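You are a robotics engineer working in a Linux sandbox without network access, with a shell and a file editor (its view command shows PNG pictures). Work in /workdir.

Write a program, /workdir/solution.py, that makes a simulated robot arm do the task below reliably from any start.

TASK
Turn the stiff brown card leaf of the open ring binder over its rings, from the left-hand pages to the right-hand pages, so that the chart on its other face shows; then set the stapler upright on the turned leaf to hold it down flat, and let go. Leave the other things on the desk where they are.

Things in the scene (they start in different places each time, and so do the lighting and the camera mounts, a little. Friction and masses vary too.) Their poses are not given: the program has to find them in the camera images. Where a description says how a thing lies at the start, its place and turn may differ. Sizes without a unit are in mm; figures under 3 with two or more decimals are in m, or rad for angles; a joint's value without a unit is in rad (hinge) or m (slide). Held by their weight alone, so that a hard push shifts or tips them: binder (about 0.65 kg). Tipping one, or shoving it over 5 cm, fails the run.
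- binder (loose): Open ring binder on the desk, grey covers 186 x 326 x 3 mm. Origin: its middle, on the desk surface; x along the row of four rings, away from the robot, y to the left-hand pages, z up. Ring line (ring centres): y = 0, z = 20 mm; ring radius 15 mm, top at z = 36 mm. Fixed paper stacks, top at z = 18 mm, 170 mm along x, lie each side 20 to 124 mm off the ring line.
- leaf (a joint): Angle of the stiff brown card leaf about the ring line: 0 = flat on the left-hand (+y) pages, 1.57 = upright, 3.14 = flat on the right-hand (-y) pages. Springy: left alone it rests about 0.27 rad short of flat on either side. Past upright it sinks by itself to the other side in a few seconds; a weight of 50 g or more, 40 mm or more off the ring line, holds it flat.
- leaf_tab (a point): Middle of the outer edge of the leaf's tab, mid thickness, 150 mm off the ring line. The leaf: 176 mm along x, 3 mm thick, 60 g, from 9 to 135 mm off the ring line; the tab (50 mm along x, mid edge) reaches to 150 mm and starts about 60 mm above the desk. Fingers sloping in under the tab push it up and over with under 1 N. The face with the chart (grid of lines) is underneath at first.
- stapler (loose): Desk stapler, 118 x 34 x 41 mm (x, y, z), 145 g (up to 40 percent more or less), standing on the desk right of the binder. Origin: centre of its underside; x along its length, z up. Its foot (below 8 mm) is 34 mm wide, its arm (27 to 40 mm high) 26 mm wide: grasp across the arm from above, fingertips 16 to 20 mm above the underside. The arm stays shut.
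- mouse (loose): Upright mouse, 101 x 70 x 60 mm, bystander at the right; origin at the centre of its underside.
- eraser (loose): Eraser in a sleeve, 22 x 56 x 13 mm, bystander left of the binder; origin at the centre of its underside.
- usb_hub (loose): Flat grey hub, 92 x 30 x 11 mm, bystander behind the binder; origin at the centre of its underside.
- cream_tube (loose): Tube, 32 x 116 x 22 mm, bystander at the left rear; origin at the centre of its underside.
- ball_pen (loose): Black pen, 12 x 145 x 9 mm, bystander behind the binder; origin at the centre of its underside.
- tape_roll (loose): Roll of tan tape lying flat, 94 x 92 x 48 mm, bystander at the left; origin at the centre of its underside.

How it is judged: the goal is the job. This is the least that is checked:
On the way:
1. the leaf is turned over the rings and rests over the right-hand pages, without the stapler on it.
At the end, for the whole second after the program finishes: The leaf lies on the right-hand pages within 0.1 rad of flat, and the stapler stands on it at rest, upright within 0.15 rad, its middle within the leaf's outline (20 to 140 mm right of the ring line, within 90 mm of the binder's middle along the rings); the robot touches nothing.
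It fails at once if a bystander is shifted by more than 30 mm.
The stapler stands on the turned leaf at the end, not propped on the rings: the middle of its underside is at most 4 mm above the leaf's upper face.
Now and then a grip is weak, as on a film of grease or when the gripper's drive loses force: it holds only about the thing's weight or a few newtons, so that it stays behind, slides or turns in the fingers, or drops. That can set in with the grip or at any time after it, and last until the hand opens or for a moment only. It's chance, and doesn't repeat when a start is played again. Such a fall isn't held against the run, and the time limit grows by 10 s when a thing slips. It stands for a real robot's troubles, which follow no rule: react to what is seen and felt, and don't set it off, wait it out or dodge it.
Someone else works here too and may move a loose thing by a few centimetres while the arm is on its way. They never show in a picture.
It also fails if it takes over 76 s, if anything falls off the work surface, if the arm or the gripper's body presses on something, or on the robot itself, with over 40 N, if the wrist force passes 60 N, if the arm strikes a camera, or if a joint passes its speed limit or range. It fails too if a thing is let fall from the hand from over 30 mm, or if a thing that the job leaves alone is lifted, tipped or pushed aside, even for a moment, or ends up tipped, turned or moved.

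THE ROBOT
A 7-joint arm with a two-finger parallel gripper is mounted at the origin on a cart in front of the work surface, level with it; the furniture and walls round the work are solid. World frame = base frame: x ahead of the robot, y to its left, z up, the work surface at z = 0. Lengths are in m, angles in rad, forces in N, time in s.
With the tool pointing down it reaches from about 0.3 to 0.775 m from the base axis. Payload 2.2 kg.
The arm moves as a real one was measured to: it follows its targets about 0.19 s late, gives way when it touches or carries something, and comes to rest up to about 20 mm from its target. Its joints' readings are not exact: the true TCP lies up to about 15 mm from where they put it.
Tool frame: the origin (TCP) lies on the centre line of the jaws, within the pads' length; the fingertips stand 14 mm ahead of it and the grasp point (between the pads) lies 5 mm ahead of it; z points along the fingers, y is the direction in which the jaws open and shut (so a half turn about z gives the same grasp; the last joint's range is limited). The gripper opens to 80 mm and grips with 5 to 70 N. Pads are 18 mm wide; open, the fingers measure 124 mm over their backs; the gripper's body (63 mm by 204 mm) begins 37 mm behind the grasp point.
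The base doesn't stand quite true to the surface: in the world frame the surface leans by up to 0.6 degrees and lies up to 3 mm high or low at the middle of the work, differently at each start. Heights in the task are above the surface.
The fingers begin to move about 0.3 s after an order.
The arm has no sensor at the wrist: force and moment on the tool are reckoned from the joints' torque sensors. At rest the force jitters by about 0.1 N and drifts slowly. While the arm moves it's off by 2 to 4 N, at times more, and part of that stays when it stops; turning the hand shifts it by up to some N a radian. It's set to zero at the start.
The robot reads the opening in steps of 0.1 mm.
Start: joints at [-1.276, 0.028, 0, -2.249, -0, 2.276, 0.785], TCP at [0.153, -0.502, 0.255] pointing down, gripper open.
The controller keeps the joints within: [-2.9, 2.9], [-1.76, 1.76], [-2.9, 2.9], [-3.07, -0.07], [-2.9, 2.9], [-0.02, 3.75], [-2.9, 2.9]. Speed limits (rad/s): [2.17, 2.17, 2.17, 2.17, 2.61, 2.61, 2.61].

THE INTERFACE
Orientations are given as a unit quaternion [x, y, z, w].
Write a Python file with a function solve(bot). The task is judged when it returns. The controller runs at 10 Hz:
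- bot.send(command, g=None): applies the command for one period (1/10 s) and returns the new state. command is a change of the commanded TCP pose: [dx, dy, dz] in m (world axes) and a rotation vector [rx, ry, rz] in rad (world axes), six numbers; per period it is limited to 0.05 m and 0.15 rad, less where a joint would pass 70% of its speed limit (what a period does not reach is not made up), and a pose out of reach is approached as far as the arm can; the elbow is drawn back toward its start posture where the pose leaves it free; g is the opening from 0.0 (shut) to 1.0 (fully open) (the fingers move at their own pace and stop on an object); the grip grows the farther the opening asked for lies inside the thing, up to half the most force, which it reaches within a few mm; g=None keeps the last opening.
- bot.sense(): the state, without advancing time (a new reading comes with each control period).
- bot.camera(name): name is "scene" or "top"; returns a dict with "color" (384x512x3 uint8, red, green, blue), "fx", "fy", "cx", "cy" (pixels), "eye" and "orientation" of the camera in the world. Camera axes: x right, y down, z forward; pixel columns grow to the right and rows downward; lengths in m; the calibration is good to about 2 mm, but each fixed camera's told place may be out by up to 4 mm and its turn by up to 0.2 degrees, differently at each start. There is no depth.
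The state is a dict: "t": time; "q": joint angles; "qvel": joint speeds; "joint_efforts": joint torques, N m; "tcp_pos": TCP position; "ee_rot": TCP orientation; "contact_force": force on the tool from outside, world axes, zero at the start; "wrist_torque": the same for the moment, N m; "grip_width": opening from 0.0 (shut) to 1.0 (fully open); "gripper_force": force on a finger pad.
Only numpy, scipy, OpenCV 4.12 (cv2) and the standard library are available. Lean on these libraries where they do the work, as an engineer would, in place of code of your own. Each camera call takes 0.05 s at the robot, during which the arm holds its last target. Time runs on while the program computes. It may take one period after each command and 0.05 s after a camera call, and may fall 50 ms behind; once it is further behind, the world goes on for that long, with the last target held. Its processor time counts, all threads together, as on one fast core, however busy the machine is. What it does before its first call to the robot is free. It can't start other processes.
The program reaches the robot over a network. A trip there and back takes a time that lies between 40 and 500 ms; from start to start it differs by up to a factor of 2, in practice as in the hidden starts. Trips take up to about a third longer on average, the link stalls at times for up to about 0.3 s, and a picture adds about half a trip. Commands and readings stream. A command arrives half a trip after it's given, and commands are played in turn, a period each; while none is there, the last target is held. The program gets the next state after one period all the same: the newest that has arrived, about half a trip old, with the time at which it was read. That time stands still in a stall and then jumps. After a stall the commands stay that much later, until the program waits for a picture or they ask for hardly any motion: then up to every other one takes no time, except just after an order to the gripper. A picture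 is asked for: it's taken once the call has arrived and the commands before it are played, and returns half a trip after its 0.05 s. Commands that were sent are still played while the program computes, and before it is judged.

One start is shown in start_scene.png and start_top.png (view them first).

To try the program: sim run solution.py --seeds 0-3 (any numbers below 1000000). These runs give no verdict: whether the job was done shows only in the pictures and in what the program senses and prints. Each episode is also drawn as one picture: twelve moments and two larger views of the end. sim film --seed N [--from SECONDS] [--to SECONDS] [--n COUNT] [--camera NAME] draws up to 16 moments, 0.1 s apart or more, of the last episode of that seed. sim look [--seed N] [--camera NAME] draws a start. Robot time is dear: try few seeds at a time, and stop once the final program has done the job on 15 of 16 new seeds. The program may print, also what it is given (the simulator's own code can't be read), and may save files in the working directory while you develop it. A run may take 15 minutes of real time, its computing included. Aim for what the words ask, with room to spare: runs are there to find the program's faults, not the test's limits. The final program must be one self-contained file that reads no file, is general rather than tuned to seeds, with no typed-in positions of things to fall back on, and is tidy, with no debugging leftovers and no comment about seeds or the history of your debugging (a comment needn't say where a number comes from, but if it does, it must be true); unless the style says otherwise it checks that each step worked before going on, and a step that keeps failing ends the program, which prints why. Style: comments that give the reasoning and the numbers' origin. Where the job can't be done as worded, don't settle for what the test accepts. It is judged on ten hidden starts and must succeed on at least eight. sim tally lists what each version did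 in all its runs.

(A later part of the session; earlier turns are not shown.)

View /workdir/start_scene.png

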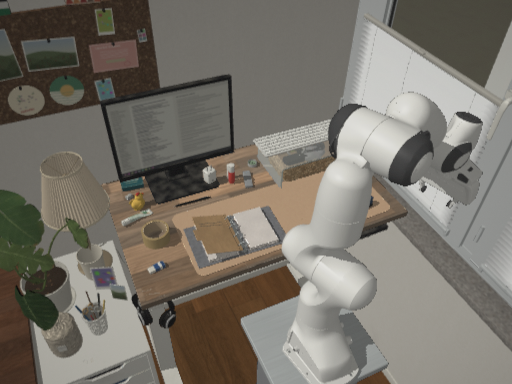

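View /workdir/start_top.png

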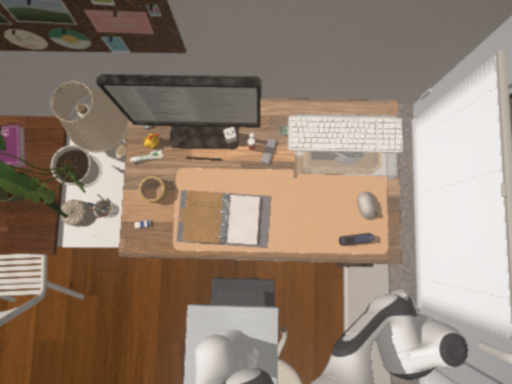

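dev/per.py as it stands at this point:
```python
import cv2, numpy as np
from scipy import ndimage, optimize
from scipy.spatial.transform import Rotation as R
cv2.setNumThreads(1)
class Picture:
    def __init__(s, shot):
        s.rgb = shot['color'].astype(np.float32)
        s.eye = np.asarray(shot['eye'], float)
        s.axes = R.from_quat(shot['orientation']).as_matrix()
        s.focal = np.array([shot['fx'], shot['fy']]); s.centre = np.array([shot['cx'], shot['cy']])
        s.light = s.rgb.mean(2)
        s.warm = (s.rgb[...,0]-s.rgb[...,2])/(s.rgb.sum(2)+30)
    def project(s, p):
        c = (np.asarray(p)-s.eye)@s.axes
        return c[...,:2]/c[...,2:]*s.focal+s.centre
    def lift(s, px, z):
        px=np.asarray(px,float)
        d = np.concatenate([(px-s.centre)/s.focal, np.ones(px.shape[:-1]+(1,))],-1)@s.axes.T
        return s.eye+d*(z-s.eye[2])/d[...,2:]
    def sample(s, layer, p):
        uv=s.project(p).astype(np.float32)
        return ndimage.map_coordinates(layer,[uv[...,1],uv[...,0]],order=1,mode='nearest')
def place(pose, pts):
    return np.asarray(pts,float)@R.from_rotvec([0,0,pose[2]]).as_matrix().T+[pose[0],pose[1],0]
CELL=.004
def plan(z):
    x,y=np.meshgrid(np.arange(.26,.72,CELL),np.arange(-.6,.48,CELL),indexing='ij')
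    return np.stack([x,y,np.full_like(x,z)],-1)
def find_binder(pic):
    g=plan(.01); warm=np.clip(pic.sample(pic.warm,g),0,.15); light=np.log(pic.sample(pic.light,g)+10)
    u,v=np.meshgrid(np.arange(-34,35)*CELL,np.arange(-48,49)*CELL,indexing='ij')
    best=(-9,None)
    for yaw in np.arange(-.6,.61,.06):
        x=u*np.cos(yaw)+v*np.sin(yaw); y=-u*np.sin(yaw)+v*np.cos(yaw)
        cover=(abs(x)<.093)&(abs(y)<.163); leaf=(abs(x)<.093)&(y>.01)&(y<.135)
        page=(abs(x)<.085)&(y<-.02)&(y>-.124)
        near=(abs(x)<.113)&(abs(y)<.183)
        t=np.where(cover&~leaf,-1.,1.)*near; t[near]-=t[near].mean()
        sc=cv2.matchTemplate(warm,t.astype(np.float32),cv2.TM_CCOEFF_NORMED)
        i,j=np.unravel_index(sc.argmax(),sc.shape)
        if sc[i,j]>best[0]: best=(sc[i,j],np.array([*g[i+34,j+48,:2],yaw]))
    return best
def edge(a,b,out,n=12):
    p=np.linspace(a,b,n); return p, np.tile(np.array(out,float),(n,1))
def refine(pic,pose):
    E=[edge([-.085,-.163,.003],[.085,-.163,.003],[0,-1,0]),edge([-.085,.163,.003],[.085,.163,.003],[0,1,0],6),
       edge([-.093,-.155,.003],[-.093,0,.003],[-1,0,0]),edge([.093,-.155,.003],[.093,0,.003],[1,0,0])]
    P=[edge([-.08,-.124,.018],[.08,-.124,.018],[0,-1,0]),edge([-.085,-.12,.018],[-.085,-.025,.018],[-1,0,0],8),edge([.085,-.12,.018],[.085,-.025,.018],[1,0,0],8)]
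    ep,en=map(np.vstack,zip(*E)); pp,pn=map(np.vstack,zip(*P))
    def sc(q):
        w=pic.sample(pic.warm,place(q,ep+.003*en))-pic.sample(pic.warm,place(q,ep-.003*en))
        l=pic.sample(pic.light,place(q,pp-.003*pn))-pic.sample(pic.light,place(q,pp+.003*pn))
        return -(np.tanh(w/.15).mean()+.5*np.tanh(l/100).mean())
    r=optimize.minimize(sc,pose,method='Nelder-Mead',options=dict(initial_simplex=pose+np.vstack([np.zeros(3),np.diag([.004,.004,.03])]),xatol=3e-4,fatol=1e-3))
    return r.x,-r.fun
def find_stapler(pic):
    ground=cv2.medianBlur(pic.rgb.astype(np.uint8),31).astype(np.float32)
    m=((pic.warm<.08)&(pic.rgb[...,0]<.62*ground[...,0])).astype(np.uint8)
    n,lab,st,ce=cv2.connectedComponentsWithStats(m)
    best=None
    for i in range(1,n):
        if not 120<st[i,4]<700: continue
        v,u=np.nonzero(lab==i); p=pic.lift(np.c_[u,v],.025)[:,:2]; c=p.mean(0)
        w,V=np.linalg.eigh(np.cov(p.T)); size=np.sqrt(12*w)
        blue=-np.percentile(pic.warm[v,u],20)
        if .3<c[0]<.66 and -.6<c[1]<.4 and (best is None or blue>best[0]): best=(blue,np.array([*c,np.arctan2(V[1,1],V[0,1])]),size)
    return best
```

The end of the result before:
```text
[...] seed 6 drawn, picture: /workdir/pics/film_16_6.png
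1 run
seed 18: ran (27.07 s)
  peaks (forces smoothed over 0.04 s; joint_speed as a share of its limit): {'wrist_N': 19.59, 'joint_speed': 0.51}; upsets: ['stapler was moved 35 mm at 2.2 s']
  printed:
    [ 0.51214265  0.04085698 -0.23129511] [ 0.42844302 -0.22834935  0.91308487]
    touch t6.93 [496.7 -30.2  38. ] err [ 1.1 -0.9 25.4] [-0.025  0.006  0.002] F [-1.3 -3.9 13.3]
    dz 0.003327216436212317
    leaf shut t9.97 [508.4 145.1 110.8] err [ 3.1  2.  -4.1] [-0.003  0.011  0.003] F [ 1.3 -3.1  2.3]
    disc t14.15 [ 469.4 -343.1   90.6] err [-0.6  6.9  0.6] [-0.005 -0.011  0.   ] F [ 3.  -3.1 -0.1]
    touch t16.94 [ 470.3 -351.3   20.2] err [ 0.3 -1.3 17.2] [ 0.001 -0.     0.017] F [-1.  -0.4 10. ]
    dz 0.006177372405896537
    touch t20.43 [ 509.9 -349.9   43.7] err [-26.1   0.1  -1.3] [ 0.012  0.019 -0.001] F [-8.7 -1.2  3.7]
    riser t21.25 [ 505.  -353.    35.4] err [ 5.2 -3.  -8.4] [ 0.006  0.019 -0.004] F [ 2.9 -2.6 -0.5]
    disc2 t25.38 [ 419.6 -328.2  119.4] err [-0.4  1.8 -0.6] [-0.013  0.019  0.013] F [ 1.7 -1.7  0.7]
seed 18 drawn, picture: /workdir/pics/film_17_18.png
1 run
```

```bash
cd /workdir/dev; cat > t.py <<'E'
import pickle,glob
from per import *
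def best(pic,layer,pts,w,span=.024):
    d=np.arange(-span,span+1e-4,.001); o=np.stack([*np.meshgrid(d,d,indexing='ij'),np.zeros((len(d),)*2)],-1).reshape(-1,3)
    v=pic.sample(layer,pts[None]+o[:,None]); sc=w(v); i=sc.argmax(); return o[i,:2]*1e3,sc[i]
def fingers(pic,s):
    r=R.from_quat(s['ee_rot'])
    pad=[[-.009,y,z] for y in(-.004,0,.004) for z in (0,.005,.010)]
    fl=[[-.009,y,z] for y in(-.011,.011) for z in (-.005,0,.005)]
    tip=[[-.009,y,.019] for y in(-.004,0,.004)]
    P=s['tcp_pos']+r.apply(pad+fl+tip)
    return best(pic,np.log(pic.rgb[...,0]+10),P,lambda v:.6*v[:,9:15].mean(1)+.4*v[:,15:].mean(1)-v[:,:9].mean(1))
def disc(pic,s,h,rad):
    r=R.from_quat(s['ee_rot']); a=np.arange(24)*np.pi/12
    P=s['tcp_pos']+r.apply(np.vstack([np.c_[q*np.cos(a),q*np.sin(a),-h+0*a] for q in(rad-.003,rad+.003)]))
    return best(pic,np.log(pic.light+10),P,lambda v:np.tanh((v[:,24:]-v[:,:24])/.5).mean(1))
ims=[]
for f in sorted(glob.glob('../data/e[123]*.pkl')):
    log,pics,b,st=pickle.load(open(f,'rb')); print(f)
    for tag,a,_,s in pics:
        pic=Picture(a); r=R.from_quat(s['ee_rot'])
        if tag in('tab shut','leaf shut','tab'):
            o,sc=fingers(pic,s); print(' ',tag,o.round(),round(sc,2)); P=s['tcp_pos']+r.apply([-.009,0,.014])+[*o/1e3,0]
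        elif r.apply([0,0,1])[2]<-.99:
            o,sc=max([disc(pic,s,.287,q) for q in(.032,)],key=lambda x:x[1]); print(' ',tag,s['tcp_pos'].round(2),o.round(),[round(disc(pic,s,.287,q)[1],2) for q in (.028,.03,.032,.034,.036)]);P=s['tcp_pos']+r.apply([0,0,-.287])+[*o/1e3,0]
        else: continue
        u=pic.project(P);c=u.round().astype(int); im=cv2.resize(a['color'][c[1]-20:c[1]+20,c[0]-20:c[0]+20,::-1],None,fx=6,fy=6,interpolation=cv2.INTER_CUBIC)
        cv2.circle(im,tuple(((u-c+20)*6+2.5).round().astype(int)),2,(0,0,255),-1); ims.append(im)
L=pickle.load(open('../data/looks.pk','rb'))
for s,p in((100,[.41,-.256]),(116,[.53,-.368])):
    c=Picture(L[s]).project([*p,0]).astype(int); ims.append(cv2.resize(L[s]['color'][c[1]-20:c[1]+20,c[0]-20:c[0]+20,::-1],None,fx=6,fy=6))
ims.append(cv2.resize(L[71]['color'][150:270,280:400,::-1],None,fx=2,fy=2))
while len(ims)%8: ims.append(ims[0]*0)
cv2.imwrite('../pics/v.png',np.vstack([np.hstack(ims[i:i+8]) for i in range(0,len(ims),8)]))
E
python3 t.py
```

View /workdir/pics/v.png

```text
../data/e1.pkl
  tab shut [-10.   7.] 0.76
  st shut [ 0.51 -0.26  0.13] [-5.  9.] [np.float32(0.5), np.float32(0.79), np.float32(0.84), np.float32(0.69), np.float32(0.41)]
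  st open [ 0.51 -0.26  0.13] [-5.  9.] [np.float32(0.51), np.float32(0.79), np.float32(0.84), np.float32(0.68), np.float32(0.43)]
  st2 open [ 0.43 -0.28  0.08] [-4.  9.] [np.float32(0.49), np.float32(0.78), np.float32(0.84), np.float32(0.73), np.float32(0.43)]
  st2 shut [ 0.43 -0.28  0.08] [-4.  9.] [np.float32(0.5), np.float32(0.78), np.float32(0.85), np.float32(0.73), np.float32(0.42)]
../data/e2_36.pkl
  leaf shut [-6.  1.] 0.49
  tab [-6. -1.] 0.6
  pre [ 0.47 -0.31  0.08] [-1.  2.] [np.float32(0.38), np.float32(0.59), np.float32(0.71), np.float32(0.64), np.float32(0.4)]
  riser [ 0.56 -0.31  0.08] [-2.  3.] [np.float32(0.35), np.float32(0.6), np.float32(0.7), np.float32(0.57), np.float32(0.4)]
../data/e3_29.pkl
  leaf shut [-6. -6.] 0.58
  disc [ 0.47 -0.35  0.09] [-2.  4.] [np.float32(0.46), np.float32(0.71), np.float32(0.77), np.float32(0.65), np.float32(0.49)]
  riser [ 0.51 -0.35  0.04] [-1.  2.] [np.float32(0.55), np.float32(0.77), np.float32(0.81), np.float32(0.65), np.float32(0.4)]
  disc2 [ 0.42 -0.33  0.12] [-1.  2.] [np.float32(0.51), np.float32(0.77), np.float32(0.85), np.float32(0.75), np.float32(0.44)]
../data/e3_36.pkl
  leaf shut [-6.  0.] 0.52
  disc [ 0.47 -0.34  0.09] [-1.  4.] [np.float32(0.38), np.float32(0.59), np.float32(0.7), np.float32(0.62), np.float32(0.39)]
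  riser [ 0.51 -0.35  0.04] [0. 3.] [np.float32(0.44), np.float32(0.65), np.float32(0.71), np.float32(0.58), np.float32(0.35)]
  disc2 [ 0.42 -0.33  0.12] [-1.  2.] [np.float32(0.43), np.float32(0.63), np.float32(0.74), np.float32(0.65), np.float32(0.36)]
../data/e3_40.pkl
  leaf shut [-7.  2.] 0.57
  disc [ 0.47 -0.34  0.09] [-1. 11.] [np.float32(0.57), np.float32(0.79), np.float32(0.81), np.float32(0.66), np.float32(0.4)]
  riser [ 0.51 -0.35  0.04] [-1. 10.] [np.float32(0.62), np.float32(0.81), np.float32(0.81), np.float32(0.65), np.float32(0.45)]
  disc2 [ 0.42 -0.33  0.12] [ 0. 10.] [np.float32(0.54), np.float32(0.8), np.float32(0.85), np.float32(0.7), np.float32(0.43)]
```

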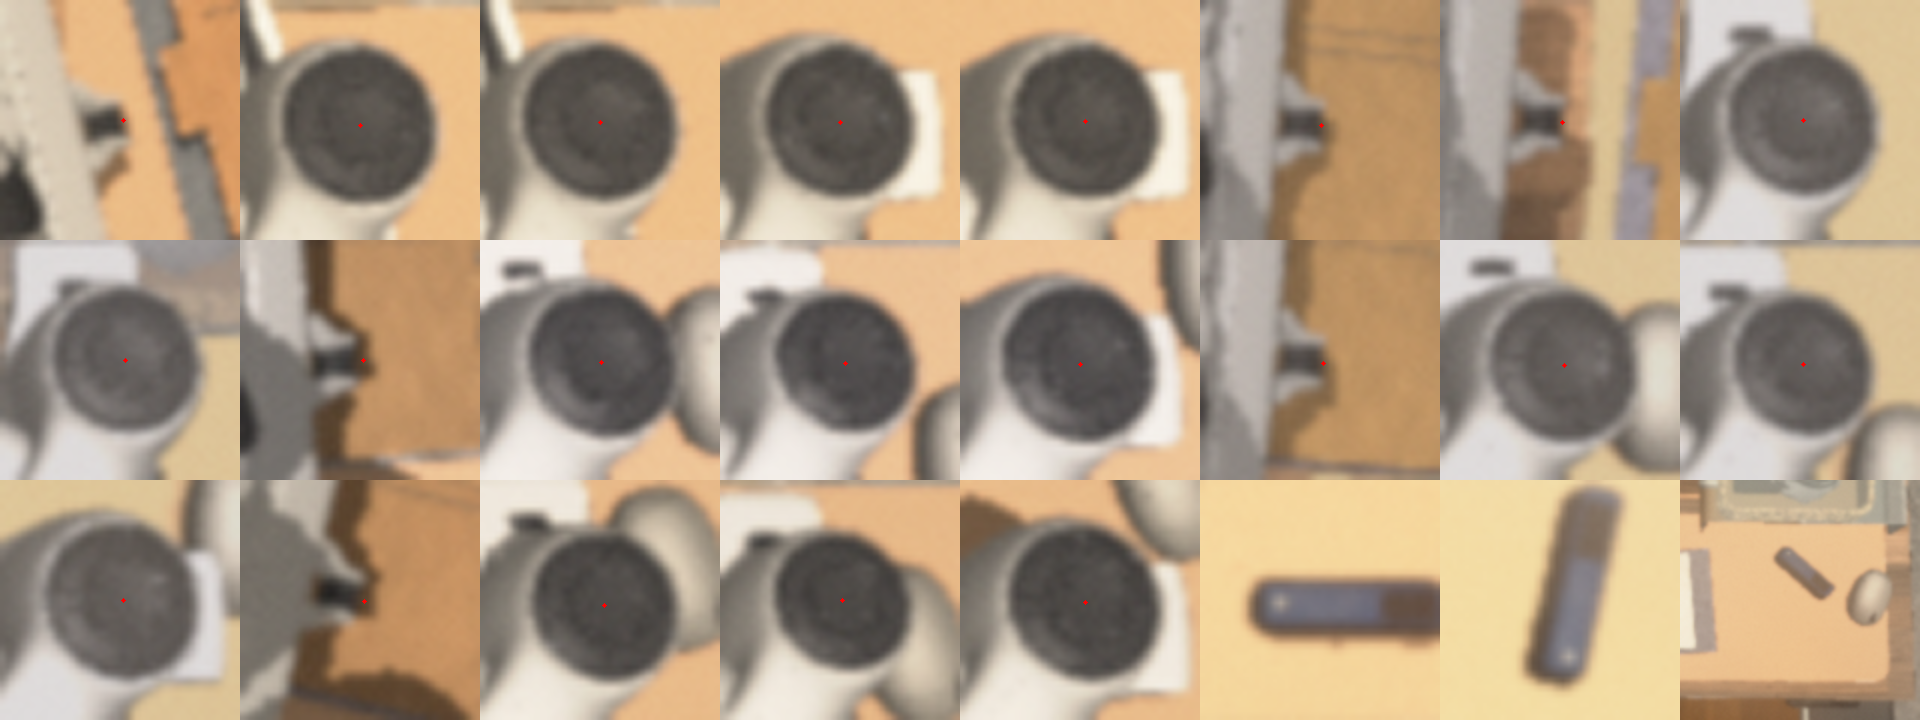

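```bash
cd /workdir; cat > solution.py <<'E'
"""Turn the binder's card leaf over the rings and weigh it down with the stapler.

1. Find the binder in the top camera; correct the arm's idea of where its
   fingertips are by sight (x, y) and by touching the right-hand pages (z).
2. Slide the shut, leaning fingers under the leaf's edge and carry it past upright.
3. Look for the stapler again, grasp it and lower it onto the leaf until it bears.
4. Stand back and look; pick the stapler up again if it is not where it belongs.

Only the top camera is used: the arm hides the work from the other one. Places
are kept as that camera sees them, so most of its mounting error cancels.
Lengths are in m, angles in rad, forces in N. A flat pose is (x, y, yaw).
"""
from collections import deque

import cv2
import numpy as np
from scipy import ndimage, optimize
from scipy.spatial.transform import Rotation

# Sizes from the task description.
COVER_X, COVER_Y, COVER_Z = 0.093, 0.163, 0.003    # half length, half width, top
PAGE_X, PAGE_Y, PAGE_Z = 0.085, 0.124, 0.018
RING_LINE_Z, RING_RADIUS = 0.020, 0.015
LEAF_X, LEAF_REACH, LEAF_FLAT_Z = 0.088, 0.135, 0.0215
STAPLER_X, STAPLER_Y = 0.059, 0.017                # half length, half width
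STAPLER_ARM_WIDTH, STAPLER_ARM_Z = 0.026, 0.0335   # the latter is its mid height
FULL_OPENING = 0.080
TIP_AHEAD = 0.014                                  # fingertips ahead of the TCP
BODY_BEHIND, BODY_X, BODY_Y = 0.046, 0.0315, 0.102  # from the fingertips; half sizes

# The keyboard riser is furniture and solid. Its front and top were measured by
# touching them with the gripper, its left end in the pictures.
RISER_FRONT, RISER_LEFT, RISER_TOP = 0.611, -0.195, 0.098

# The dark round cap on the wrist, on the tool's axis; measured in the pictures.
CAP_BEHIND, CAP_RADIUS = 0.295, 0.032

# At this lean the top camera sees the fingertips, the fingers slope gently enough
# to lift the leaf's edge, and the gripper's body stays 10 mm above the tape roll.
LEAN = 0.6
# The fingers go under the edge just on the robot's side of the tab. The edge is
# 15 mm further in there, and the tape roll can stand 10 mm from the cover in
# front of the tab itself.
LIFT_X = -0.056

# 15 mm of room on each side of the stapler's arm. Wider, and a finger could brush
# the mouse, which can stand 30 mm from the stapler.
GRASP_OPENING = 0.056
PLACE_Y = -0.078           # the middle of the allowed 20 to 140 mm, near enough
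OVERVIEW = np.array([0.28, -0.34, 0.14])   # from here the arm hides none of the desk
ATTEMPTS = 4


class Failed(Exception):
    """The job cannot go on."""


class Setback(Exception):
    """A step went wrong in a way that another attempt may mend."""


def place(pose, points):
    """World coordinates of points given in the frame of a flat pose."""
    return Rotation.from_euler("z", pose[2]).apply(points) + [pose[0], pose[1], 0.0]


def local(pose, points):
    """The inverse of place()."""
    return Rotation.from_euler("z", -pose[2]).apply(np.subtract(points, [pose[0], pose[1], 0.0]))


def hand(angles):
    """Tool rotation for (yaw, pitch, roll); at (0, 0, 0) it points down, jaws along y."""
    return Rotation.from_euler("ZYX", np.add(angles, [0.0, 0.0, np.pi]))


def nearest_yaw(yaw, reference):
    """Of the two half-turn twins of a yaw, the one nearer the reference."""
    return reference + (yaw - reference + np.pi / 2) % np.pi - np.pi / 2


# ---------------------------------------------------------------- seeing

class Picture:
    """A top-camera image that is read at world points."""

    def __init__(self, shot):
        rgb = shot["color"].astype(np.float32)
        self.eye = np.asarray(shot["eye"], float)
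        self.axes = Rotation.from_quat(shot["orientation"]).as_matrix()
        self.focal = np.array([shot["fx"], shot["fy"]])
        self.centre = np.array([shot["cx"], shot["cy"]])
        # Steps in log brightness are alike in light and in shadow.
        self.red = np.log(rgb[..., 0] + 10)
        self.light = np.log(rgb.mean(2) + 10)
        # Above about 0.1 on desk, mat and leaf, shadowed or not; near 0 on paper,
        # cover and robot; negative on the blue stapler.
        self.warmth = (rgb[..., 0] - rgb[..., 2]) / (rgb.sum(2) + 30)

    def read(self, layer, points):
        seen = (points - self.eye) @ self.axes
        pixel = seen[..., :2] / seen[..., 2:] * self.focal + self.centre
        return ndimage.map_coordinates(layer, [pixel[..., 1], pixel[..., 0]], order=1, mode="nearest")

    def step(self, layer, pose, edges):
        """How much a layer rises across edges, from a pixel (3 mm) inside to one outside."""
        points, outward = edges
        return (self.read(layer, place(pose, points + 0.003 * outward))
                - self.read(layer, place(pose, points - 0.003 * outward)))


CELL = 0.004    # about a pixel on the desk


def grid(xs, ys, z):
    return np.stack(np.broadcast_arrays(*np.meshgrid(xs, ys, indexing="ij"), z), -1)


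def desk_grid(z):
    """The part of the desk within reach, with a border for the templates."""
    return grid(np.arange(0.24, 0.74, CELL), np.arange(-0.62, 0.46, CELL), z)


def box_edges(x_half, y_from, y_to, z, closed):
    """Points and outward normals round a rectangle; the y_from side only if closed."""
    out = np.sign(y_to - y_from)
    along_x = np.linspace(-x_half, x_half, 16)[1:-1]
    along_y = np.linspace(y_from, y_to, max(5, int(abs(y_to - y_from) / 0.01)))[1:-1]
    sides = [(grid([x_half], along_y, z), [1, 0, 0]), (grid([-x_half], along_y, z), [-1, 0, 0]),
             (grid(along_x, [y_to], z), [0, out, 0])]
    if closed:
        sides.append((grid(along_x, [y_from], z), [0, -out, 0]))
    return (np.vstack([p.reshape(-1, 3) for p, _ in sides]),
            np.vstack([np.tile(n, (p.size // 3, 1)) for p, n in sides]))


def match(image, cells, template, reach, yaws, allowed):
    """Best (score, pose) of a template, a function of its own x and y, over a desk grid."""
    span = np.arange(-round(reach / CELL), round(reach / CELL) + 1) * CELL
    best = (-np.inf, None)
    for yaw in yaws:
        x, y, _ = local((0, 0, yaw), grid(span, span, 0.0).reshape(-1, 3)).T
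        kernel = template(x, y).reshape(len(span), -1).astype(np.float32)
        score = np.where(allowed, cv2.filter2D(image, -1, kernel), -np.inf)
        cell = np.unravel_index(score.argmax(), score.shape)
        if score[cell] > best[0]:
            best = (score[cell], np.array([*cells[cell][:2], yaw]))
    return best


def contrast(inside, around):
    """Template for the mean over one region less the mean over another."""
    return inside / inside.sum() - around / around.sum()


def polish(score, pose):
    """Maximise a score over flat poses, starting within a cell or so of the answer."""
    simplex = pose + np.vstack([np.zeros(3), np.diag([CELL, CELL, 0.04])])
    return optimize.minimize(lambda p: -score(p), pose, method="Nelder-Mead",
                             options=dict(initial_simplex=simplex, xatol=5e-4, fatol=2e-3)).x


def find_binder(pic, bare_side, last=None):
    """Binder pose from its half without the leaf (bare_side: +1 left, -1 right).

    That half is a colourless block on warm ground, and the arm never hides it,
    as it always works on the leaf's side.
    """
    def template(x, y):
        y = y * bare_side
        block = (abs(x) < COVER_X) & (y > 0) & (y < COVER_Y)
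        rim = (abs(x) < COVER_X + 0.02) & (y > 0) & (y < COVER_Y + 0.02) & ~block
        return contrast(block, rim)

    cells = desk_grid(COVER_Z)
    colourless = np.clip((0.12 - pic.read(pic.warmth, cells)) / 0.08, 0, 1)
    if last is None:
        yaws, allowed = np.arange(-0.6, 0.61, 0.075), (abs(cells[..., 0] - 0.48) < 0.16)
    else:
        yaws = last[2] + np.arange(-0.3, 0.31, 0.075)
        allowed = np.linalg.norm(cells[..., :2] - last[:2], axis=-1) < 0.08
    score, pose = match(colourless, cells, template, 0.22, yaws, allowed)
    if score < 0.5:
        raise Setback("the binder cannot be made out")

    cover = box_edges(COVER_X, 0.0, bare_side * COVER_Y, COVER_Z, closed=False)
    page = box_edges(PAGE_X, bare_side * 0.02, bare_side * PAGE_Y, PAGE_Z, closed=False)
    return polish(lambda p: np.tanh(pic.step(pic.warmth, p, cover) / 0.15).mean()
                  - 0.5 * np.tanh(pic.step(pic.light, p, page) / 0.5).mean(), pose)


def leaf_is_over(pic, binder):
    """Whether brown card covers the outer part of the white right-hand pages."""
    strip = grid(np.linspace(-0.07, 0.07, 15), np.linspace(-0.105, -0.115, 3), 0.05)
    return np.median(pic.read(pic.warmth, place(binder, strip.reshape(-1, 3)))) > 0.12


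def support_height(binder, point):
    """Height at which a stapler with its middle above this point stands."""
    x, y, _ = abs(local(binder, [point[0], point[1], 0.0]))
    if x < LEAF_X and y < LEAF_REACH:
        return LEAF_FLAT_Z
    return COVER_Z if x < COVER_X and y < COVER_Y else 0.0


def find_stapler(pic, binder, last=None):
    """Stapler pose, or None: a dark bar that, unlike a shadow, is not warm."""
    def template(x, y):
        bar = (abs(x) < STAPLER_X) & (abs(y) < STAPLER_Y - 0.003)
        near = (abs(x) < STAPLER_X + 0.004) & (abs(y) < STAPLER_Y + 0.006)
        return contrast(bar, (abs(x) < STAPLER_X + 0.018) & (abs(y) < STAPLER_Y + 0.02) & ~near)

    # Seen from above and aside, the outline of foot and arm together is centred
    # about a third of the way up.
    outline_z = 0.014
    cells = desk_grid(outline_z)
    red, warmth = pic.read(pic.red, cells), pic.read(pic.warmth, cells)
    dark = np.clip((np.percentile(red, 75) - red - 0.25) / 0.35, 0, 1)
    # Blue counts extra, which sets the stapler apart from black and grey things.
    cool = np.clip((0.15 - warmth) / 0.15, 0, 1.5)
    allowed = (cells[..., 0] > 0.33) & (cells[..., 0] < 0.62)
    if last is not None:
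        allowed &= np.linalg.norm(cells[..., :2] - last[:2], axis=-1) < 0.07
    score, pose = match(dark * cool, cells, template, 0.088, np.arange(0, np.pi, 0.13), allowed)
    if score < 0.4:
        return None

    z = outline_z + support_height(binder, pose)
    pose[:2] += (pic.eye[:2] - pose[:2]) * (z - outline_z) / pic.eye[2]
    edges = box_edges(STAPLER_X, -STAPLER_Y, STAPLER_Y, z, closed=True)
    return polish(lambda p: (np.tanh(pic.step(pic.red, p, edges))
                             + np.tanh(pic.step(pic.warmth, p, edges) / 0.2)).mean(), pose)


def best_shift(pic, layer, points, score, least, name):
    """The level shift that best lays points of the robot over their image."""
    span = np.arange(-0.022, 0.0221, 0.001)    # arm (15 mm) and camera errors together
    shifts = grid(span, span, 0.0).reshape(-1, 3)
    scores = score(pic.read(layer, points + shifts[:, None]))
    if scores.max() < least:
        raise Setback(f"the {name} cannot be made out")
    return shifts[scores.argmax()]


def fingertip_error(pic, tip, rotation):
    """Where the shut, leaning fingertips are seen, less where they are thought to be.

    Their upper side shows two black pads between pale fingers, with the leaf beyond.
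    """
    pads = grid([-0.004, 0, 0.004], [-0.014, -0.009, -0.004], -0.009).reshape(-1, 3)
    fingers = grid([-0.011, 0.011], [-0.019, -0.014, -0.009], -0.009).reshape(-1, 3)
    beyond = grid([-0.004, 0, 0.004], [0.005], -0.009).reshape(-1, 3)
    points = tip + rotation.apply(np.vstack([pads, fingers, beyond])[:, [2, 0, 1]])

    def score(v):
        return 0.6 * v[:, 9:15].mean(1) + 0.4 * v[:, 15:].mean(1) - v[:, :9].mean(1)
    return best_shift(pic, pic.red, points, score, 0.25, "fingertips")


def cap_error(pic, tip, rotation):
    """The same for an upright hand, whose fingers are hidden, from the wrist's cap."""
    turn = np.linspace(0, 2 * np.pi, 24, endpoint=False)
    circle = np.c_[np.cos(turn), np.sin(turn), 0 * turn]
    rings = np.vstack([(CAP_RADIUS + 0.003) * circle, (CAP_RADIUS - 0.003) * circle])
    points = tip + rotation.apply(rings - [0, 0, CAP_BEHIND])
    return best_shift(pic, pic.light, points,
                      lambda v: np.tanh((v[:, :24] - v[:, 24:]) / 0.5).mean(1), 0.4, "wrist cap")


# ---------------------------------------------------------------- moving

class Arm:
    """Moves the point between the fingertips, in the frame of the pictures and the desk."""

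    # Tracking lag (0.19 s) and a network trip: readings trail by up to this many periods.
    TRAIL = 7

    def __init__(self, bot):
        self.bot = bot
        self.state = bot.sense()
        self.offset = np.zeros(3)      # true place less the joints' reckoning
        self.goal = self.tip
        self.angles = self.rotation.as_euler("ZYX") * [1, 1, 0]
        self.trail = deque([(self.goal, self.angles)] * self.TRAIL, self.TRAIL)
        self.forces = deque([self.force] * 10, 10)
        self.fresh = True              # false while the link stalls
        self.holding = False

    @property
    def rotation(self):
        return Rotation.from_quat(self.state["ee_rot"])

    @property
    def tip(self):
        return self.state["tcp_pos"] + self.rotation.apply([0, 0, TIP_AHEAD]) + self.offset

    @property
    def force(self):
        return np.asarray(self.state["contact_force"])

    @property
    def opening(self):
        return self.state["grip_width"] * FULL_OPENING

    def recalibrate(self, error):
        """Take in that the fingertips are really at tip + error; nothing moves."""
        self.offset = self.offset + error
        self.goal = self.goal + error
        self.trail = deque([(p + error, a) for p, a in self.trail], self.TRAIL)

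    def correction(self):
        """Integral action against joint friction and sag, for slow motion only.

        The error is taken to the nearest point of the recent path, so that
        merely being late does not count.
        """
        fix = np.zeros(6)
        path = np.array([p for p, _ in self.trail])
        legs = np.diff(path, axis=0)
        if self.fresh and np.linalg.norm(legs, axis=1).max() < 0.015:
            share = ((self.tip - path[:-1]) * legs).sum(1) / ((legs ** 2).sum(1) + 1e-12)
            gaps = path[:-1] + np.clip(share, 0, 1)[:, None] * legs - self.tip
            fix[:3] = 0.14 * np.clip(min(gaps, key=np.linalg.norm), -0.02, 0.02)
            if np.linalg.norm(self.trail[0][1] - self.angles) < 0.02:
                fix[3:] = 0.08 * (hand(self.angles) * self.rotation.inv()).as_rotvec()
        return fix

    def step(self, goal, angles, opening=None, correct=(1, 1, 1, 1, 1, 1)):
        """One control period; `correct` masks the integral action."""
        old, new = hand(self.angles), hand(angles)
        shift = goal - self.goal - new.apply([0, 0, TIP_AHEAD]) + old.apply([0, 0, TIP_AHEAD])
        command = np.r_[shift, (new * old.inv()).as_rotvec()] + self.correction() * correct
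        before = self.state["t"]
        self.state = self.bot.send(command, None if opening is None else opening / FULL_OPENING)
        self.fresh = self.state["t"] > before
        self.goal, self.angles = np.array(goal, float), np.array(angles, float)
        self.trail.append((self.goal, self.angles))
        self.forces.append(self.force)

    def watch(self):
        """Stop on losing the stapler or on a knock (the reading's own error is 2 to 4 N)."""
        if self.holding and self.opening < 0.5 * STAPLER_ARM_WIDTH:
            self.holding = False
            raise Setback("the stapler slipped out of the fingers")
        if np.linalg.norm(self.force - self.forces[0]) > 18:
            self.relax()
            raise Setback("the hand ran into something")

    def relax(self):
        """Stop pressing: make the place where the hand stands its goal."""
        self.step(self.tip, self.angles, correct=0)
        self.trail.extend([(self.goal, self.angles)] * self.TRAIL)
        self.forces.extend([self.force] * len(self.forces))

    def follow(self, curve, seconds, opening=None):
        """Run along curve(0..1) -> (goal, angles), easing in and out."""
        periods = int(np.ceil(10 * seconds))
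        for u in np.arange(1, periods + 1) / periods:
            self.step(*curve(u * u * (3 - 2 * u)), opening)
            self.watch()

    def move(self, goal, angles=None, speed=0.35, opening=None):
        """Go straight to a pose. Speeds are peak values, 1.5 times the mean."""
        start, first = self.goal, self.angles
        way = goal - start
        turn = np.zeros(3) if angles is None else angles - first
        seconds = 0.2 + 1.5 * max(np.linalg.norm(way) / speed, np.linalg.norm(turn) / 1.2)
        self.follow(lambda u: (start + u * way, first + u * turn), seconds, opening)

    def settle(self, tolerance):
        """Wait, for 2.5 s at most, until the hand is nearly still and near its goal."""
        for _ in range(25):
            before = self.tip
            self.step(self.goal, self.angles)
            self.watch()
            if (self.fresh and np.linalg.norm(self.tip - before) < 0.001
                    and np.linalg.norm(self.tip - self.goal) < tolerance):
                return
        if np.linalg.norm(self.tip - self.goal) > tolerance + 0.008:
            raise Setback("the arm did not reach its goal")

    def lower(self, goal, push=6.0):
        """Go down to a goal at 30 mm/s; stop and return True if something pushes back.

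        The arm gives about 1 mm per N, so the commands still on their way when
        the push is felt add only some 10 N.
        """
        free = np.median(self.forces, axis=0)[2]
        waited = 0
        while waited < 15:
            way = goal - self.goal
            left = np.linalg.norm(way)
            if left < 1e-6 and self.tip[2] - goal[2] < 0.0015:
                break
            waited += left < 1e-6
            advance = way * min(1.0, 0.003 / max(left, 1e-9)) * self.fresh
            self.step(self.goal + advance, self.angles, correct=(1, 1, left < 1e-6, 1, 1, 1))
            if self.force[2] - free > push:
                self.relax()
                return True
            self.watch()
        return False

    def grip(self, opening):
        """Move the fingers, which start 0.3 s late, and wait until they have stopped."""
        widths = deque(maxlen=3)
        for period in range(25):
            self.step(self.goal, self.angles, opening, correct=0)
            if self.fresh:
                widths.append(self.opening)
            if period >= 8 and np.ptp(widths) < 0.0005:
                return

    def look(self):
        pic = Picture(self.bot.camera("top"))
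        self.state = self.bot.sense()
        return pic

    def back_out(self):
        """Let go of anything held and withdraw along the fingers to above everything."""
        self.holding = False
        self.relax()
        back = hand(self.angles).apply([0, 0, -1])
        self.move(self.goal + back * max(0.0, 0.11 - self.goal[2]) / back[2], speed=0.2)


# ---------------------------------------------------------------- the job

def riser_clearance(tip, angles):
    """Least distance of the gripper body's front face from the riser; negative inside."""
    face = grid([-BODY_X, BODY_X], np.linspace(-BODY_Y, BODY_Y, 52), -BODY_BEHIND).reshape(-1, 3)
    x, y, z = (tip + hand(angles).apply(face)).T
    return np.max([RISER_FRONT - x, y - RISER_LEFT, z - RISER_TOP], axis=0).min()


def plan_grasp(stapler, height):
    """Fingertip goal, hand angles and the offset along the stapler, for a grasp across its arm.

    Best is straight down on the middle. Near the riser the wide body of the gripper
    has no room for that: the grasp then moves toward the stapler's nearer end, and
    if need be the hand rolls toward the robot so that the body clears the riser's top.
    Past 0.58 rad of roll the body's other end would come too near the desk.
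    """
    yaw = nearest_yaw(stapler[2], -0.2)    # keeps the last joint in mid range
    options = [(along, 0.0) for along in (0.0, 0.01, 0.02)]
    options += [(0.02, roll) for roll in np.arange(0.1, 0.59, 0.04)]
    for along, roll in options:
        angles = np.array([yaw, 0.0, -np.sign(yaw) * roll])
        # Fingertips 22 mm above the underside: the pads cover the whole arm, and
        # the body passes 8 mm above the mouse.
        depth = 0.0115 if roll == 0 else 0.008
        tip = (place((*stapler[:2], yaw), [-along, 0, height + STAPLER_ARM_Z])
               + hand(angles).apply([0, 0, depth]))
        if riser_clearance(tip, angles) > 0.006:
            break
    return tip, angles, -along


class Job:
    def __init__(self, bot):
        self.arm = Arm(bot)
        self.binder = None
        self.stapler = None
        self.height_known = False

    def attempt(self, name, step):
        for _ in range(ATTEMPTS):
            try:
                return step()
            except Setback as why:
                print(f"{self.arm.state['t']:.1f} s, {name}: {why}")
                self.arm.back_out()
        raise Failed(f"{name} went wrong {ATTEMPTS} times")

    def survey(self):
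        self.binder = find_binder(self.arm.look(), -1)

    def leaning(self):
        """Hand angles with the jaws along the rings and the fingers sloping in from the left."""
        return np.array([self.binder[2] + np.pi / 2, LEAN, 0.0])

    def feel_height(self):
        """Correct the arm's height by touching the right-hand pages."""
        arm = self.arm
        arm.move(place(self.binder, [-0.04, -0.075, PAGE_Z + 0.028]), self.leaning())
        arm.settle(0.02)
        if not arm.lower(arm.goal - [0, 0, 0.06]):
            raise Setback("the pages were not felt")
        # Leaning, the fingertips touch with their lower edge, 2 mm below their middle
        # (from comparing this touch with upright ones on the desk).
        error = PAGE_Z + 0.002 - arm.tip[2]
        if abs(error) > 0.02:
            raise Setback("something other than the pages was felt")
        arm.recalibrate(np.array([0, 0, error]))
        self.height_known = True
        arm.move(place(self.binder, [LIFT_X, -0.05, 0.075]))

    def turn_leaf(self):
        arm = self.arm
        arm.move(place(self.binder, [LIFT_X, 0.06, 0.11]), self.leaning(), speed=0.45, opening=0.0)
        arm.settle(0.02)
        pic = arm.look()
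        if leaf_is_over(pic, self.binder) and self.height_known:
            return
        arm.recalibrate(fingertip_error(pic, arm.tip, arm.rotation))
        self.binder = find_binder(pic, -1, self.binder)
        if not self.height_known:
            self.feel_height()

        # At rest the leaf's edge is at y = 130, z = 55 mm. Sliding in along the fingers'
        # axis to `gate`, their upper side passes 13 mm outside that edge.
        gate = np.array([LIFT_X, 0.145, 0.037])
        above = gate + 0.06 * np.array([0, np.sin(LEAN), np.cos(LEAN)])
        arm.move(place(self.binder, above), self.leaning())
        arm.settle(0.01)
        pic, before = arm.look(), self.binder
        self.binder = find_binder(pic, -1, before)
        self.stapler = find_stapler(pic, self.binder)
        if np.linalg.norm(place(self.binder, gate) - place(before, gate)) > 0.004:
            arm.move(place(self.binder, above), self.leaning())
        arm.move(place(self.binder, gate), self.leaning(), speed=0.08)
        arm.settle(0.004)

        # In under the edge, then round the ring line with it to 0.45 rad past upright.
        # Going round, not across, keeps the fingers from wedging and shoving the binder.
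        def swing(u):
            angle = np.interp(u, [0, 0.1, 1], [0.117, 0.16, 2.02])
            radius = np.interp(u, [0, 0.1, 0.45], [0.146, 0.124, 0.115])
            point = [LIFT_X, radius * np.cos(angle), RING_LINE_Z + radius * np.sin(angle)]
            return place(self.binder, point), arm.angles
        arm.follow(swing, 3.6)

        deadline = arm.state["t"] + 5
        while not leaf_is_over(arm.look(), self.binder):
            if arm.state["t"] > deadline:
                raise Setback("the leaf did not go over")

    def look_for_stapler(self):
        """Find the stapler from close by, as it may have been moved, or else from afar."""
        arm = self.arm
        views = [(OVERVIEW, None)]
        if self.stapler is not None and support_height(self.binder, self.stapler) == 0:
            x, y, yaw = self.stapler
            # The wrist hides 70 mm in front of the fingers; 30 mm more allow for a move.
            x -= 0.1 + STAPLER_X * abs(np.cos(yaw))
            views.insert(0, (np.array([max(x, OVERVIEW[0]), min(y, -0.25), 0.11]), self.stapler))
        for spot, last in views:
            arm.move(spot, np.zeros(3), speed=0.4, opening=GRASP_OPENING)
            arm.settle(0.02)
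            pic = arm.look()
            self.binder = find_binder(pic, +1, self.binder)
            self.stapler = find_stapler(pic, self.binder, last)
            if self.stapler is not None:
                arm.recalibrate(cap_error(pic, arm.tip, arm.rotation))
                return pic
        raise Setback("the stapler cannot be made out")

    def stapler_in_place(self):
        """Whether the stapler is well inside the leaf's outline and clear of the rings."""
        corners = grid([-STAPLER_X, STAPLER_X], [-STAPLER_Y, STAPLER_Y], 0.0).reshape(-1, 3)
        corners = local(self.binder, place(self.stapler, corners))
        x, y, _ = corners.mean(0)
        return abs(x) < 0.055 and -0.115 < y < -0.045 and corners[:, 1].max() < -RING_RADIUS - 0.005

    def pick_up(self):
        """Grasp and lift the stapler; returns where along its length it is held."""
        arm = self.arm
        height = support_height(self.binder, self.stapler)
        tip, angles, along = plan_grasp(self.stapler, height)
        back = hand(angles).apply([0, 0, -1])
        # Over the mouse and the leaf, then down the fingers' axis to just above the stapler.
        arm.move(tip + 0.075 * back, angles)
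        arm.move(tip + 0.034 * back, speed=0.12)
        arm.settle(0.003)
        if arm.lower(tip):
            raise Setback("the hand met something on its way down to the stapler")
        arm.grip(0.0)
        if abs(arm.opening - STAPLER_ARM_WIDTH) > 0.006:
            width = arm.opening
            arm.grip(GRASP_OPENING)
            raise Setback(f"the fingers closed to {1000 * width:.0f} mm, not on the stapler's arm")
        arm.holding = True
        self.stapler = None
        # The underside has to pass over the mouse and the leaf's raised tab, both 60 mm high.
        arm.move(np.array([*arm.goal[:2], tip[2] - height + 0.078]), speed=0.15)
        return along, tip[2] - height

    def set_down(self, along, hold_height):
        """Lower the stapler onto the leaf, along the rings, until it bears; then let go."""
        arm = self.arm
        angles = np.array([nearest_yaw(self.binder[2], arm.angles[0]), 0.0, 0.0])
        along *= np.cos(angles[0] - self.binder[2])
        for x in (0.0, -0.01, -0.02, -0.03):
            tip = place(self.binder, [x + along, PLACE_Y, LEAF_FLAT_Z + hold_height])
            if riser_clearance(tip, angles) > 0.006:
                break
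        arm.move(np.array([*tip[:2], arm.goal[2]]), angles, speed=0.25)
        arm.move(tip + [0, 0, 0.03], speed=0.1)
        arm.settle(0.005)
        if not arm.lower(tip - [0, 0, 0.02]):
            raise Setback("the leaf was not felt under the stapler")
        arm.holding = False
        arm.grip(GRASP_OPENING)
        arm.back_out()

    def weigh_leaf_down(self):
        pic = self.look_for_stapler()
        if not self.stapler_in_place():
            self.set_down(*self.pick_up())
            pic = self.look_for_stapler()
            if not self.stapler_in_place():
                raise Setback("the stapler does not stand where it should")


def solve(bot):
    cv2.setNumThreads(1)
    job = Job(bot)
    try:
        job.attempt("finding the binder", job.survey)
        job.attempt("turning the leaf", job.turn_leaf)
        job.attempt("placing the stapler", job.weigh_leaf_down)
    except (Failed, Setback) as why:
        print(f"Stopped: {why}")
    else:
        print("Done: the leaf is turned and the stapler stands on it.")
E
cd dev; cat > t.py <<'E'
import pickle,glob,sys,time
sys.path.insert(0,'..')
import solution as S, per
from solution import *
cv2.setNumThreads(1)
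sc=[]; m0=S.match
def m(*a):
    r=m0(*a); sc.append(r[0]); return r
S.match=m
L=pickle.load(open('../data/looks.pk','rb')); rows=[];ims=[]
for s in sorted(L):
    pp=per.Picture(L[s]); q=per.refine(pp,per.find_binder(pp)[1])[0]; st0=per.find_stapler(pp)
    t=time.time(); pic=Picture(L[s]); b=find_binder(pic,-1); t1=time.time(); st=find_stapler(pic,b); t2=time.time()
    if st is None: print('none',s,sc[-1]); continue
    d=local(st,[*st0[1][:2],0])[:2] if st0 else [0,0]
    rows.append([s,sc[-2],sc[-1],*(b-q),*d,nearest_yaw(st0[1][2],st[2])-st[2] if st0 else 0,t1-t,t2-t1,leaf_is_over(pic,b)])
    P=place(st,grid(np.arange(.08,-.08,-.001),np.arange(.04,-.04,-.001),.014).reshape(-1,3))
    im=np.stack([pic.read(L[s]['color'][...,k],P) for k in(2,1,0)],-1).reshape(160,80,3).copy(); cv2.rectangle(im,(23,21),(57,139),(0,255,0)); cv2.putText(im,str(s),(0,12),0,.4,(0,0,255));ims.append(im)
r=np.array(rows,float); np.set_printoptions(suppress=True,precision=4,linewidth=150)
print(r.min(0),r.mean(0),r.max(0),r.std(0),sep='\n')
while len(ims)%23: ims.append(ims[0]*0)
cv2.imwrite('../pics/v.png',np.vstack([np.hstack(ims[i:i+23]) for i in range(0,len(ims),23)]))
# cap height from the start pose in both cameras
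D=[pickle.load(open(f,'rb')) for f in sorted(glob.glob('../data/p_*.pkl'))]
rot=Rotation.from_quat([.8033,-.5956,-.001,-.0007]); tip=np.array([.1525,-.5022,.2535])+rot.apply([0,0,.014])
for h in(.28,.29,.30,.31):
    S.CAP_BEHIND=h; o=[]
    for d in D:
        try:o.append(np.r_[cap_error(Picture(d['top']),tip,rot)[:2],cap_error(Picture(d['scene']),tip,rot)[:2]])
        except Setback: pass
    print(h,len(o),np.median(o,0)*1e3 if o else '',np.std(o,0)*1e3 if o else '')
E
python3 t.py
```

View /workdir/pics/v.png

```text
none 71 0.2737572
[ 0.      0.5534  0.5364 -0.0008 -0.0005 -0.0059 -0.0074 -0.1101 -0.1571  0.1502  0.1652  0.    ]
[79.5535  0.9053  1.1343  0.      0.0003 -0.0006  0.0014 -0.0003  0.0003  0.1888  0.2168  0.    ]
[159.       0.9713   1.357    0.0004   0.0011   0.0076   0.015    0.0025   0.0563   0.222    0.2853   0.    ]
[46.3272  0.09    0.1883  0.0002  0.0003  0.0022  0.0025  0.0088  0.0182  0.0136  0.0177  0.    ]
0.28 10 [  0.   -1.    9.5 -10.5] [2.6758 2.4187 4.5706 6.8447]
0.29 10 [ 2.5  4.  -1.   3.5] [2.49   2.4819 4.7424 6.8993]
0.3 8 [  5.    8.5 -10.5  14.5] [2.8284 2.7386 4.4423 3.8406]
0.31 0
```

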